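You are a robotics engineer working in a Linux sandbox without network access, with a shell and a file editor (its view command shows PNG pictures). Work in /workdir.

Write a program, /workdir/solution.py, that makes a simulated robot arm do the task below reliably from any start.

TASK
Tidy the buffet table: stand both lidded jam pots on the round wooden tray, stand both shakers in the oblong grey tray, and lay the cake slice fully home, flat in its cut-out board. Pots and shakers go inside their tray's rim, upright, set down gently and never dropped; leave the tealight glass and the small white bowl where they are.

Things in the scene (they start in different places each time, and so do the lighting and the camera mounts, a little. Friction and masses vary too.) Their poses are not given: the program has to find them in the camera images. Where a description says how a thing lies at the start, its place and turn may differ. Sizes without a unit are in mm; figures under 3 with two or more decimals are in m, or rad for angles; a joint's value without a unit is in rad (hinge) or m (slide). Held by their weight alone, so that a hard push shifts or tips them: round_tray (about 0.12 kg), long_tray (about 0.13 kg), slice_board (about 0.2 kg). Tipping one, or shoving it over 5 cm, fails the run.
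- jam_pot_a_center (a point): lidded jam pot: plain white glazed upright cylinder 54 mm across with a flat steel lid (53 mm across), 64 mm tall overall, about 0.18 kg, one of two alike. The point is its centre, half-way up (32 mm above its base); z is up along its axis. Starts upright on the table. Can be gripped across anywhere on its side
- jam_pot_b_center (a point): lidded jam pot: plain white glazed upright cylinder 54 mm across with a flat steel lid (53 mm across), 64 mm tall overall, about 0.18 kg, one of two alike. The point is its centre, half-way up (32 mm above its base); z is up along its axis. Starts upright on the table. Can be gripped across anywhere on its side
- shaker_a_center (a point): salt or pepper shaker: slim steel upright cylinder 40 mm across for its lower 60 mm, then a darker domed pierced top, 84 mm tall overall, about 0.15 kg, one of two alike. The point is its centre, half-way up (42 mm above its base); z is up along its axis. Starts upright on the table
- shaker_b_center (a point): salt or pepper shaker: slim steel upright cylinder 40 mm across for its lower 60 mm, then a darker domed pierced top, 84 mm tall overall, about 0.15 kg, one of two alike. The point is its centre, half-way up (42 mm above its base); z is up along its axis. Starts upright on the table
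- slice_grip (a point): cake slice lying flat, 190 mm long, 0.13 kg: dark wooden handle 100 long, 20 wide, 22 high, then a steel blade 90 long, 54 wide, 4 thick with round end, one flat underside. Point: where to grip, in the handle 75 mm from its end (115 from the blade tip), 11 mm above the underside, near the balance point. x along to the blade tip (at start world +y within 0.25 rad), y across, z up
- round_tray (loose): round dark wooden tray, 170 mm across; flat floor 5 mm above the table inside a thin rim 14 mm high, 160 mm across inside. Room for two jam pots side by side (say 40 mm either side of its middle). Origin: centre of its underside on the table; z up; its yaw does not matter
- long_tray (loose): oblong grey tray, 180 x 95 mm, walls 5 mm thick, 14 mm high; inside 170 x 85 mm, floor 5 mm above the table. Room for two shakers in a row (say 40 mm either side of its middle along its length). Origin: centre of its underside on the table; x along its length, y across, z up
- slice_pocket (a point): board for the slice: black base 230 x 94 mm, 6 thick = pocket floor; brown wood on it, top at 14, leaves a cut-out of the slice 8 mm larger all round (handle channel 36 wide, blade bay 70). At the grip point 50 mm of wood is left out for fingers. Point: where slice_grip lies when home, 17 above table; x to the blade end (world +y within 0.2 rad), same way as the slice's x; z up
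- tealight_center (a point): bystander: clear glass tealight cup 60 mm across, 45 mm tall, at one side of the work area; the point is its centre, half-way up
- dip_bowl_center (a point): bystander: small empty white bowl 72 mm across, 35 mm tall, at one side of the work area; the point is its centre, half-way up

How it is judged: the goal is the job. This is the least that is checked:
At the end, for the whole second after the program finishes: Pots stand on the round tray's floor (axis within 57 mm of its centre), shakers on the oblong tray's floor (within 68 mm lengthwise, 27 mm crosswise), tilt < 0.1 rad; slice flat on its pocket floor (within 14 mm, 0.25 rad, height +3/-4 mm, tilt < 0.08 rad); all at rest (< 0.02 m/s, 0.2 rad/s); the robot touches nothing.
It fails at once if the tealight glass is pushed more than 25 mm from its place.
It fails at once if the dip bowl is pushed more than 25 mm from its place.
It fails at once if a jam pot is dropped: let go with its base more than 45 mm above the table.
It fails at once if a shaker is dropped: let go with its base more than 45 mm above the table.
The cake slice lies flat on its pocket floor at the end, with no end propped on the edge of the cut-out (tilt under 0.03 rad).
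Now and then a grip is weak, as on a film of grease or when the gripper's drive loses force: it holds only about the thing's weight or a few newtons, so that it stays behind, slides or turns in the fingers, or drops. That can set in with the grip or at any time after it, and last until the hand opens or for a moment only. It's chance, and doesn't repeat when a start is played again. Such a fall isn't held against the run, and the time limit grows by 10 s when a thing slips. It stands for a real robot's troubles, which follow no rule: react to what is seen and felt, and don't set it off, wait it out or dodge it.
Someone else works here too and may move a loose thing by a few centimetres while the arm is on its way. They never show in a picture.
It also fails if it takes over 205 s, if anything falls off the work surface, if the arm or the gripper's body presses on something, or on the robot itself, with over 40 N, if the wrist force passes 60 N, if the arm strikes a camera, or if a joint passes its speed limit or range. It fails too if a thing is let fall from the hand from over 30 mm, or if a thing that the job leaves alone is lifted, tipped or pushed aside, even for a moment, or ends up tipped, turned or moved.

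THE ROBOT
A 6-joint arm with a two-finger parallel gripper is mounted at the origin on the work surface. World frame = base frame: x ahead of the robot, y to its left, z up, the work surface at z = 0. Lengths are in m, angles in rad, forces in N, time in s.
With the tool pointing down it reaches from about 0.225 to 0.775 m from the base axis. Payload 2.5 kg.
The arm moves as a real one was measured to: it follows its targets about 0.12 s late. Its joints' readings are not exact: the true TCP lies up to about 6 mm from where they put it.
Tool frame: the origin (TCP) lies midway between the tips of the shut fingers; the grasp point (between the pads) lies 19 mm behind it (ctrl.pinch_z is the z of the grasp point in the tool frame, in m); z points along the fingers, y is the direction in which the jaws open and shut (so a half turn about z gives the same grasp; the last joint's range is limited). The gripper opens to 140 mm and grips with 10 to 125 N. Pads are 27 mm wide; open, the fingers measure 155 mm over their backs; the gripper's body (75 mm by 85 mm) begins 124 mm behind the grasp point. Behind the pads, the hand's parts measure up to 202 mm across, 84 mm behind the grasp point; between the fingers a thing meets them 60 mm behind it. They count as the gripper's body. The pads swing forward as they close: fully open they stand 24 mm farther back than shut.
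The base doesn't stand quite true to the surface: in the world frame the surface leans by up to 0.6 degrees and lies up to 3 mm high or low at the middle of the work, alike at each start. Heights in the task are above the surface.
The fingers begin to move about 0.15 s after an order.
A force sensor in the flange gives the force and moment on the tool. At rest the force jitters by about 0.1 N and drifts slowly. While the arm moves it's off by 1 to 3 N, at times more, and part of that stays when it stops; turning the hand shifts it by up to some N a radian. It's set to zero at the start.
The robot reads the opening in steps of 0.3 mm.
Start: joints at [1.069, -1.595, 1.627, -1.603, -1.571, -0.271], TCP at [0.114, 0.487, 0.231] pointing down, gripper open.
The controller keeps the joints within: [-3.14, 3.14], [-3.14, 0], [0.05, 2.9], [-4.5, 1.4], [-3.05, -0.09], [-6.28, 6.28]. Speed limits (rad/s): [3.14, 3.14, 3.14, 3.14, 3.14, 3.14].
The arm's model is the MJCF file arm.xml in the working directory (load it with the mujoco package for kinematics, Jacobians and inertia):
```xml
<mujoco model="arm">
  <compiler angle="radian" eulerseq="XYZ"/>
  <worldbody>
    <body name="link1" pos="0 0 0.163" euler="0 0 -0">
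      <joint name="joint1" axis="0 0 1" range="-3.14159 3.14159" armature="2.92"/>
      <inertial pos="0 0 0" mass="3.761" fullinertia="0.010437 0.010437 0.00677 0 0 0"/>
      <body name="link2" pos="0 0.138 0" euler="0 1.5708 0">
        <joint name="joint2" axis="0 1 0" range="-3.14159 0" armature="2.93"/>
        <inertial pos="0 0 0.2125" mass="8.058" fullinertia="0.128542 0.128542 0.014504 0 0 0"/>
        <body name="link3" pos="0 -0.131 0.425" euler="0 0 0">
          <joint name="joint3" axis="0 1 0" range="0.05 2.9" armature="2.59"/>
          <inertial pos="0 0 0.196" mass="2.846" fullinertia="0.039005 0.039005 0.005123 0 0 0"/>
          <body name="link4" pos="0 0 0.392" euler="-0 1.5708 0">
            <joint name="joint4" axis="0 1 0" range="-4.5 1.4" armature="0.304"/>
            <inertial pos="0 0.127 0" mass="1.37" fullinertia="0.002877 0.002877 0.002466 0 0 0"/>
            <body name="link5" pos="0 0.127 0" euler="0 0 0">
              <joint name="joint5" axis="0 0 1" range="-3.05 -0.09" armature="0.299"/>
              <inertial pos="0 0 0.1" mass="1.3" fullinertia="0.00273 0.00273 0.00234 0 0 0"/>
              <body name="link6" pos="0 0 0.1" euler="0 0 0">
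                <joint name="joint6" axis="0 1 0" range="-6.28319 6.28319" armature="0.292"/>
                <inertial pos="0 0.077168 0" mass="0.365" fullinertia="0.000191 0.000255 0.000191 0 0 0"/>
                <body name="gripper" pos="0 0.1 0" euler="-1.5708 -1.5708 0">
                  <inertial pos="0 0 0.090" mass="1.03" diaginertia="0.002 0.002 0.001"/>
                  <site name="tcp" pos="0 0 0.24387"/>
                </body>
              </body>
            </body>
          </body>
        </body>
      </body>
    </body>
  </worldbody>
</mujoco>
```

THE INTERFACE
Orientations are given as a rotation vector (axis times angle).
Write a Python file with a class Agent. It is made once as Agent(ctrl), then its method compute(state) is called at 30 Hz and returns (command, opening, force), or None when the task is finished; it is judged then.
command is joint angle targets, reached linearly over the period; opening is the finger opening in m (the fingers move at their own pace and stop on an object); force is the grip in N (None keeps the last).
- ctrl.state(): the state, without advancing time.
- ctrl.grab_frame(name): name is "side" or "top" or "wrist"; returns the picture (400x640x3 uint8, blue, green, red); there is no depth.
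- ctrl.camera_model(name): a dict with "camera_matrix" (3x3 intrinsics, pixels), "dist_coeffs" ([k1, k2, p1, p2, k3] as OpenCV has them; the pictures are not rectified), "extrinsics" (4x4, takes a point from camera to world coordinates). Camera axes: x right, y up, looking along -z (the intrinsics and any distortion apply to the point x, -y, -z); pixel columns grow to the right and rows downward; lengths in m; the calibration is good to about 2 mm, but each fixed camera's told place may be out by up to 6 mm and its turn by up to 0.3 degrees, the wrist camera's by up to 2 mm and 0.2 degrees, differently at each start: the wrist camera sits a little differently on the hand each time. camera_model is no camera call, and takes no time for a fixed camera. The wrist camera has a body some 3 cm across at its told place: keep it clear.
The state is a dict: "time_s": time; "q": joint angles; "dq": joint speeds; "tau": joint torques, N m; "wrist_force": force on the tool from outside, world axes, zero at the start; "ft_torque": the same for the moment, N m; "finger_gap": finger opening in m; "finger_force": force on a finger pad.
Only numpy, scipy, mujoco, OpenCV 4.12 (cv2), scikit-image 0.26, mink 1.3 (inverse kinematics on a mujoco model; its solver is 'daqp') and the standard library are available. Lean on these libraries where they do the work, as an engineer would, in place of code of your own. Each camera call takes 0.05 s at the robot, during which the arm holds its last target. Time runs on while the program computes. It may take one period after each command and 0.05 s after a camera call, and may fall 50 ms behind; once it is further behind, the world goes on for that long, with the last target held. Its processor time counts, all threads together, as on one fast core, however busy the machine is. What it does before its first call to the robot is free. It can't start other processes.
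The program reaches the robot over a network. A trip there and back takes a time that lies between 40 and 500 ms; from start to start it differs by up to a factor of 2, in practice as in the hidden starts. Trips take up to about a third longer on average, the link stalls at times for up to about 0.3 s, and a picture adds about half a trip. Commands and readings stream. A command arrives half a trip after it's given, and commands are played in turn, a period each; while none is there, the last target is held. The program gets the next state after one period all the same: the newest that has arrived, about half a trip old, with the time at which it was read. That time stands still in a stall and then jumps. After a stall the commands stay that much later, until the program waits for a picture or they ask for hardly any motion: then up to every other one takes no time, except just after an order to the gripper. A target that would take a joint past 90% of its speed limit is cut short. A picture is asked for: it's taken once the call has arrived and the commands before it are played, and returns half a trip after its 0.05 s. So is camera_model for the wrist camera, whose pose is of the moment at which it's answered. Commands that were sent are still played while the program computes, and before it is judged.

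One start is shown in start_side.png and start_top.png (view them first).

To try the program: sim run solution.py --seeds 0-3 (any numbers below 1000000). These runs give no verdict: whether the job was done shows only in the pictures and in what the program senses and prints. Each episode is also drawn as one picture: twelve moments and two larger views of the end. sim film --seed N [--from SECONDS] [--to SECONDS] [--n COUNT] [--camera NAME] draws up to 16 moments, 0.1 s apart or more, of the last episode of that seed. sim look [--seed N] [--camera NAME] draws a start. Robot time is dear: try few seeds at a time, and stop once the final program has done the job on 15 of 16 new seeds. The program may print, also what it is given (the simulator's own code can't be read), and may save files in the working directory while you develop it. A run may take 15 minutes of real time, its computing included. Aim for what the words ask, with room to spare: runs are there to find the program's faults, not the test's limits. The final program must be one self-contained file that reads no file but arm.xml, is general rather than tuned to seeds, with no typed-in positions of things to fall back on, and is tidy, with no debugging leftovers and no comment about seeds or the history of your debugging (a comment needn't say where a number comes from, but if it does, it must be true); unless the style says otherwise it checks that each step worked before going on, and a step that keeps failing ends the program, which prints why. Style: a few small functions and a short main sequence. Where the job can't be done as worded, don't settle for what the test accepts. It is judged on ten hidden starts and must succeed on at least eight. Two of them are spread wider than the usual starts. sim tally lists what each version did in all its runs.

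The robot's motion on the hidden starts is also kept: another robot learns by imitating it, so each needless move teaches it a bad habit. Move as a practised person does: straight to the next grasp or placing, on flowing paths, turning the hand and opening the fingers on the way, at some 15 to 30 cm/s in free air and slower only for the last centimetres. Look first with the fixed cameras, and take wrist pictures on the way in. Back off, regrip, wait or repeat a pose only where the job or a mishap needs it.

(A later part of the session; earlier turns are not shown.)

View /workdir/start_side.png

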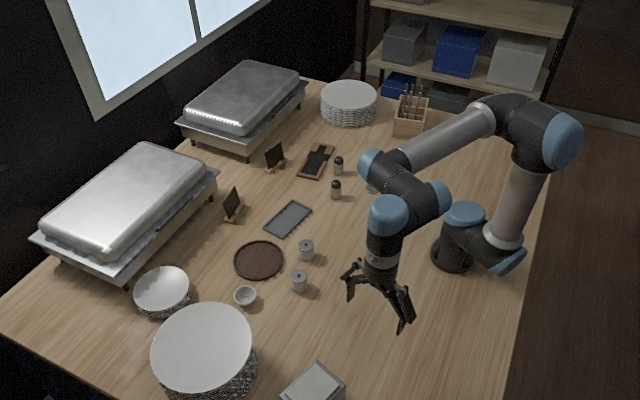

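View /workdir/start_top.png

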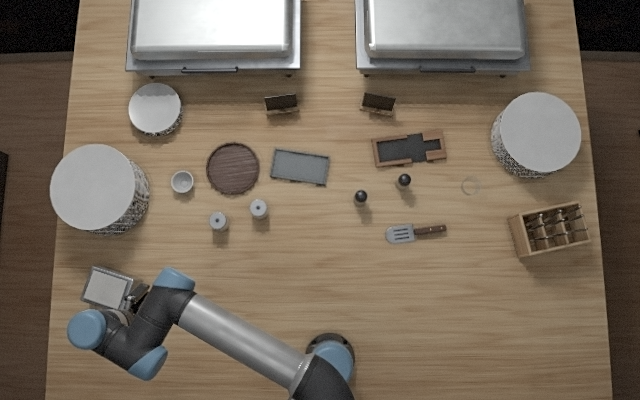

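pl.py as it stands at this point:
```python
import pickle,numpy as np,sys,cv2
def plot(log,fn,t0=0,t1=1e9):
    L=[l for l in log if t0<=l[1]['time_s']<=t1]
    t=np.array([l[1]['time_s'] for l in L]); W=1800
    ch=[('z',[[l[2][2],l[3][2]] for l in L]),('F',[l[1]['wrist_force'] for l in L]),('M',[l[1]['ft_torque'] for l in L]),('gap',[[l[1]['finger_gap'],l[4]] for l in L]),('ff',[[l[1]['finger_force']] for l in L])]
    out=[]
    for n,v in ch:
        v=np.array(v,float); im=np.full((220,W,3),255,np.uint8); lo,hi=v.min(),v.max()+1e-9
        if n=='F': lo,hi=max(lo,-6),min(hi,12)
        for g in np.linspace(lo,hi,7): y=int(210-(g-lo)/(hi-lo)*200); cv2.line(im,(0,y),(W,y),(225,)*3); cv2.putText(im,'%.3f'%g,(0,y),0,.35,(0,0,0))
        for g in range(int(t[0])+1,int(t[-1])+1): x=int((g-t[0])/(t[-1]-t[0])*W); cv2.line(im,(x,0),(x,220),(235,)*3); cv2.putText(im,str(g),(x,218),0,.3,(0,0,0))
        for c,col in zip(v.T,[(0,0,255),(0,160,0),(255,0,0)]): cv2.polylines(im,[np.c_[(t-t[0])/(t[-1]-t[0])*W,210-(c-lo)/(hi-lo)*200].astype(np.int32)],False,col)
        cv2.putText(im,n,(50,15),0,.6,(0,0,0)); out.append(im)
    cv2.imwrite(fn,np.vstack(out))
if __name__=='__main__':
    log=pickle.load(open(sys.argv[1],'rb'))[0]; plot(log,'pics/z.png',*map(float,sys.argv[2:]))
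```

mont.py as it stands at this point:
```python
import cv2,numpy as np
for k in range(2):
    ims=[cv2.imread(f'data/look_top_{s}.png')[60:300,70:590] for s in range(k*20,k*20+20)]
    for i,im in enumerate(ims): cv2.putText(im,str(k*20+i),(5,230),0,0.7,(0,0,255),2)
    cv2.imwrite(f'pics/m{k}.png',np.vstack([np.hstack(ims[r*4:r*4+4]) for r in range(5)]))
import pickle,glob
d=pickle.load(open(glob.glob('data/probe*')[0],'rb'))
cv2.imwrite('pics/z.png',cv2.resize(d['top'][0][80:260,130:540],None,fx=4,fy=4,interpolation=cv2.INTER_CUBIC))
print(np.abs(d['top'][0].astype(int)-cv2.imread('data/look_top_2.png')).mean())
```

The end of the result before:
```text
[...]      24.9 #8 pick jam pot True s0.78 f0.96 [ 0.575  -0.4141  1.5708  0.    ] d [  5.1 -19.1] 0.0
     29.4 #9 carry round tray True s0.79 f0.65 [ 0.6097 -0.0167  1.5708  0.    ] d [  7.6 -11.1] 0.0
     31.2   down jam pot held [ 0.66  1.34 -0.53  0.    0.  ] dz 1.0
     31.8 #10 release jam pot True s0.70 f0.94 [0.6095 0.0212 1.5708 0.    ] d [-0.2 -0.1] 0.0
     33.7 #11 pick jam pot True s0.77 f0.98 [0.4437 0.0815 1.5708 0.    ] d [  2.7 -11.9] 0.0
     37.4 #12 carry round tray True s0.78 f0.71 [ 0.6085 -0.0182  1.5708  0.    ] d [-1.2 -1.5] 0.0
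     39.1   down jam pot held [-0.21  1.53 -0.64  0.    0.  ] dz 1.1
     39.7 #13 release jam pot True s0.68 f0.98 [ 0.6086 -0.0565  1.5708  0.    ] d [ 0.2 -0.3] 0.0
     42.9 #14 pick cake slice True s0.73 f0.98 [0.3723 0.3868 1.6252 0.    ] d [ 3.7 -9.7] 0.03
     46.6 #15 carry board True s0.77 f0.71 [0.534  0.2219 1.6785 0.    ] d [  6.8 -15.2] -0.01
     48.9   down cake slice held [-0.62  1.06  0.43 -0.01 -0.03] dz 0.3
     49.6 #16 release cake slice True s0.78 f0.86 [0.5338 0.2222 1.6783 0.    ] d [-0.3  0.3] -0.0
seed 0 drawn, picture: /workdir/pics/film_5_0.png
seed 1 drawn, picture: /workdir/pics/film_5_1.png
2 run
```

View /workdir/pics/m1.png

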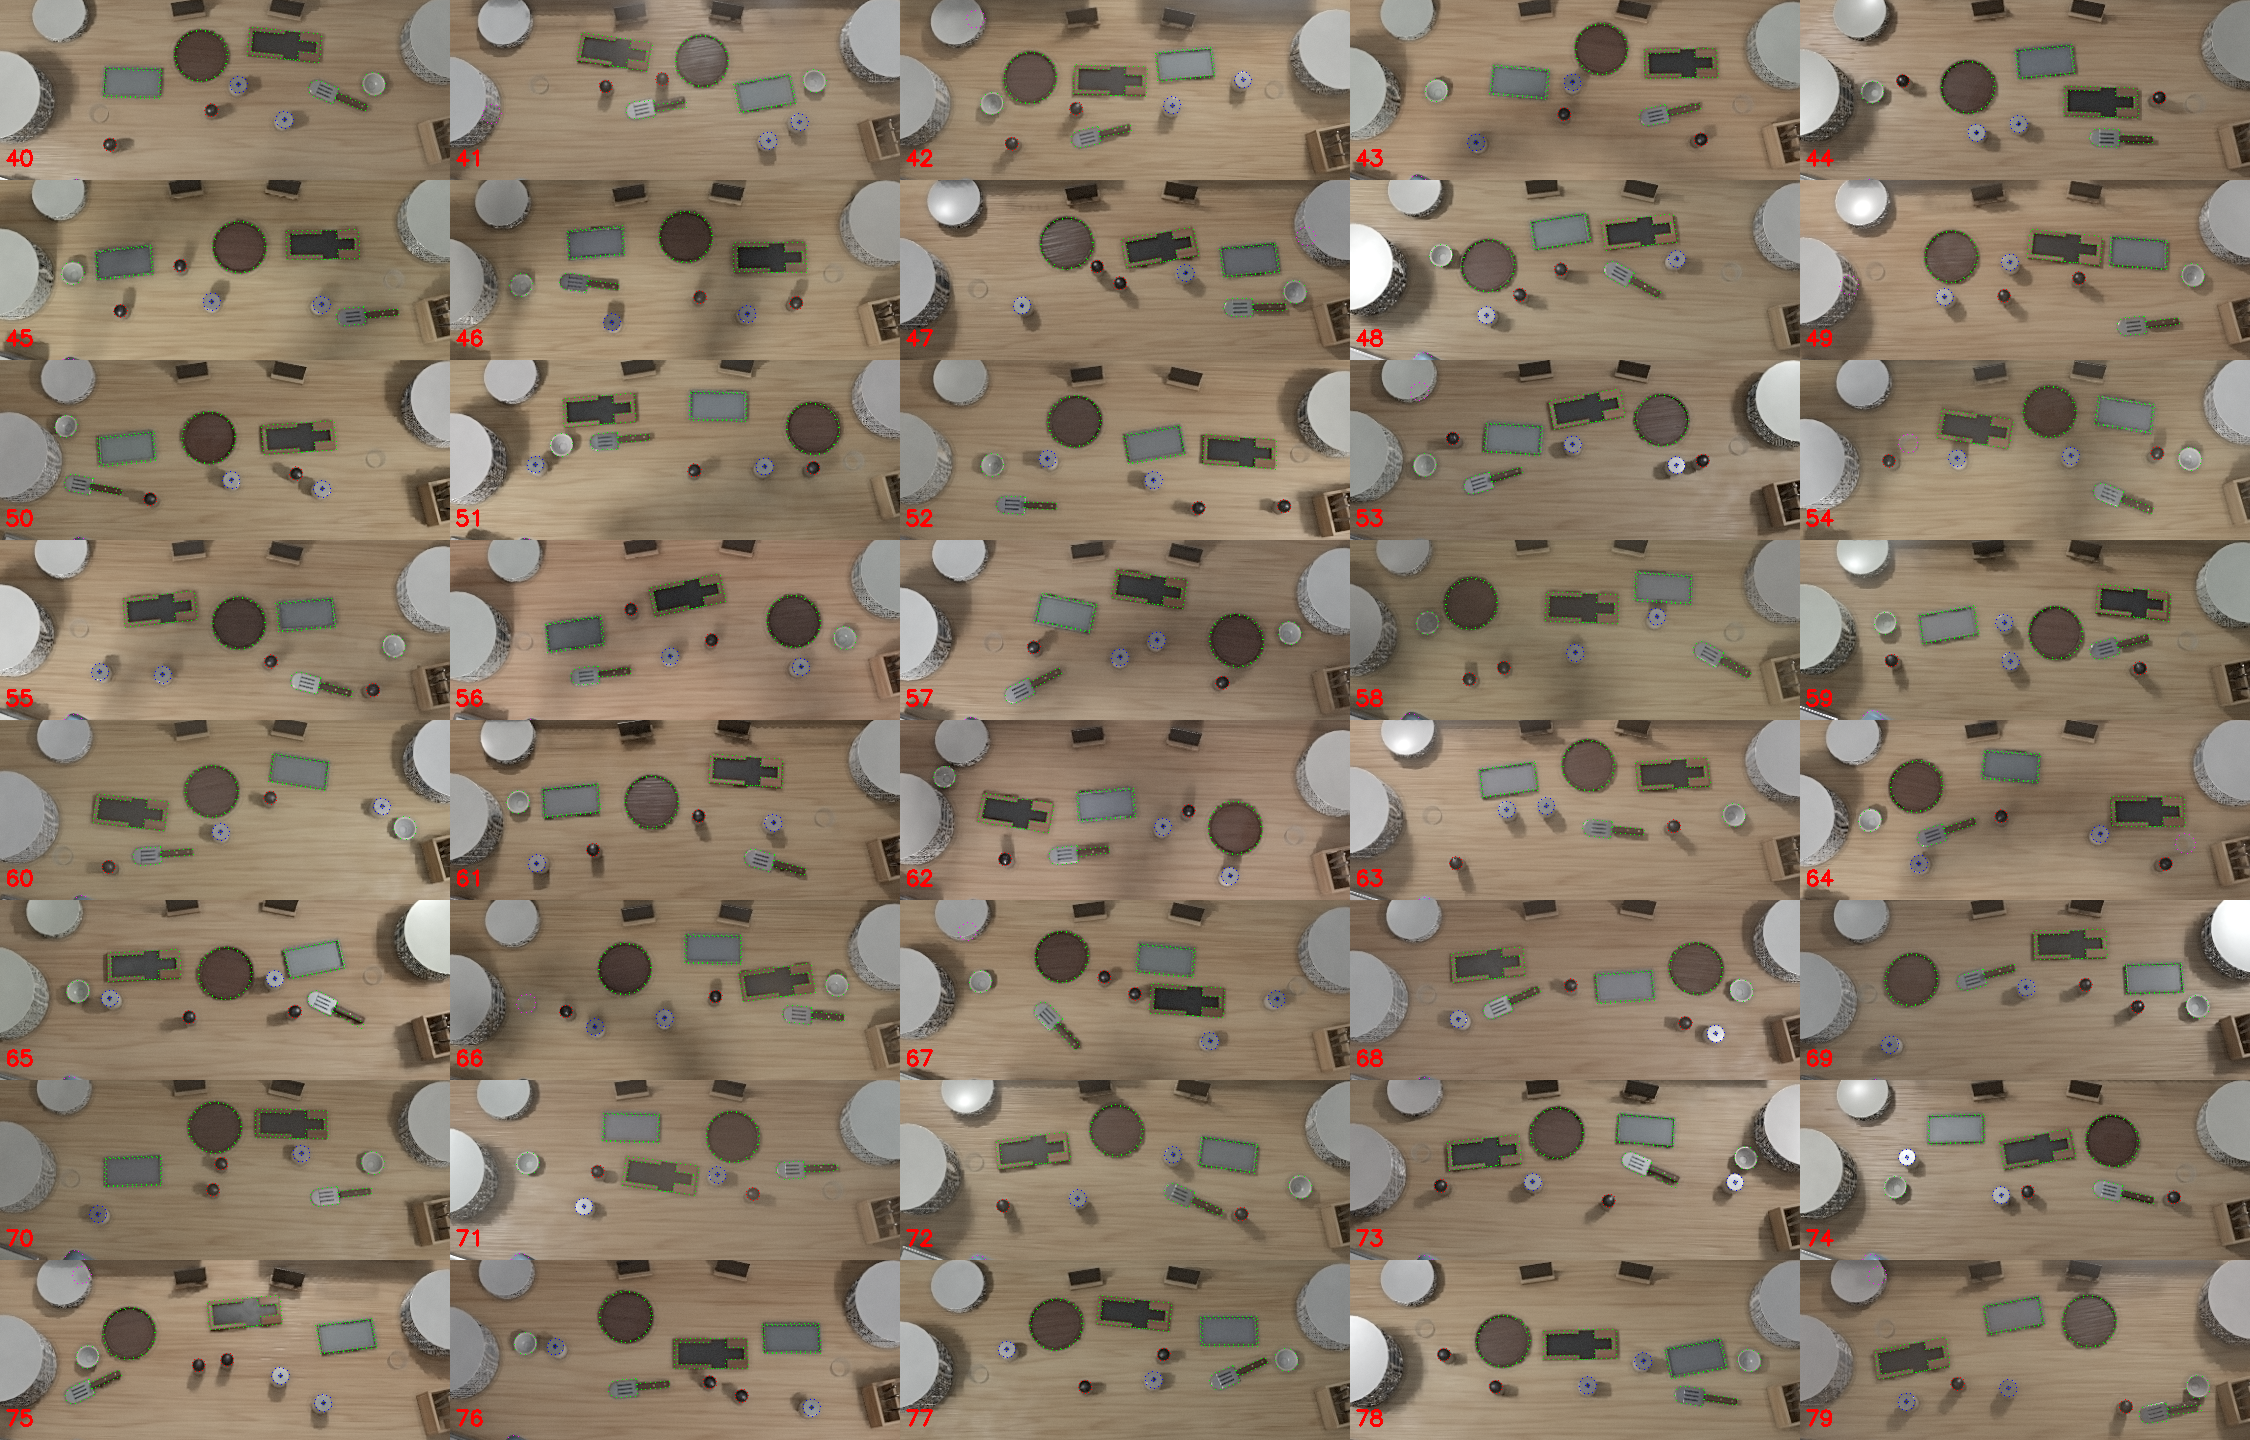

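```bash
cd /workdir; cat > ld.py <<'E'
import pickle,sys,cv2,numpy as np
def load(fn):
    log=[];pics=[]
    with open(fn if '/' in fn else f'data/run_{fn}.pkl','rb') as f:
        while True:
            try: a,b=pickle.load(f)
            except EOFError: break
            log+=a;pics+=b
    return log,pics
def show(pics,idx,fn='pics/z.png',w=3):
    ims=[pics[i][1].copy() for i in idx]
    for im,i in zip(ims,idx): cv2.putText(im,f'{i} {pics[i][0]}',(5,20),0,.7,(0,0,255),2)
    while len(ims)%w: ims.append(ims[0]*0)
    cv2.imwrite(fn,np.vstack([np.hstack(ims[r:r+w]) for r in range(0,len(ims),w)]))
if __name__=='__main__':
    log,pics=load(sys.argv[1])
    if sys.argv[2]=='p': show(pics,list(map(int,sys.argv[3:])))
    else:
        from pl import plot; plot(log,'pics/y.png',*map(float,sys.argv[3:]))
E
python ld.py 21476544 p 8 9 11 12 14 15; python ld.py 21476545 l 3 24; python - <<'E'
import sys; sys.path.insert(0,'/workdir')
import os; os.chdir('/workdir')
from ld import *
for r in '21476544','21476545':
    log,_=load(r); F=np.array([np.linalg.norm(l[1]['wrist_force']) for l in log])
    print([(log[i][0],round(log[i][1]['time_s'],1),round(F[i])) for i in range(3,len(F)-3) if F[i]>8 and F[i]==F[i-3:i+4].max()])
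E
```

View /workdir/pics/z.png

View /workdir/pics/y.png

View /workdir/pics/film_5_1.png

```text
[('carry', 5.3, 12), ('release', 9.6, 17), ('carry', 14.4, 13), ('pick', 18.8, 16), ('carry', 22.4, 10), ('release', 27.4, 40), ('carry', 31.4, 10), ('release', 35.1, 38), ('release', 45.3, 21)]
[('pick', 4.9, 10), ('pick', 9.1, 11), ('release', 14.4, 37), ('carry', 18.4, 11), ('release', 22.4, 17), ('pick', 26.4, 11), ('release', 31.4, 17), ('carry', 35.3, 17), ('pick', 39.3, 17), ('release', 49.2, 21)]
```

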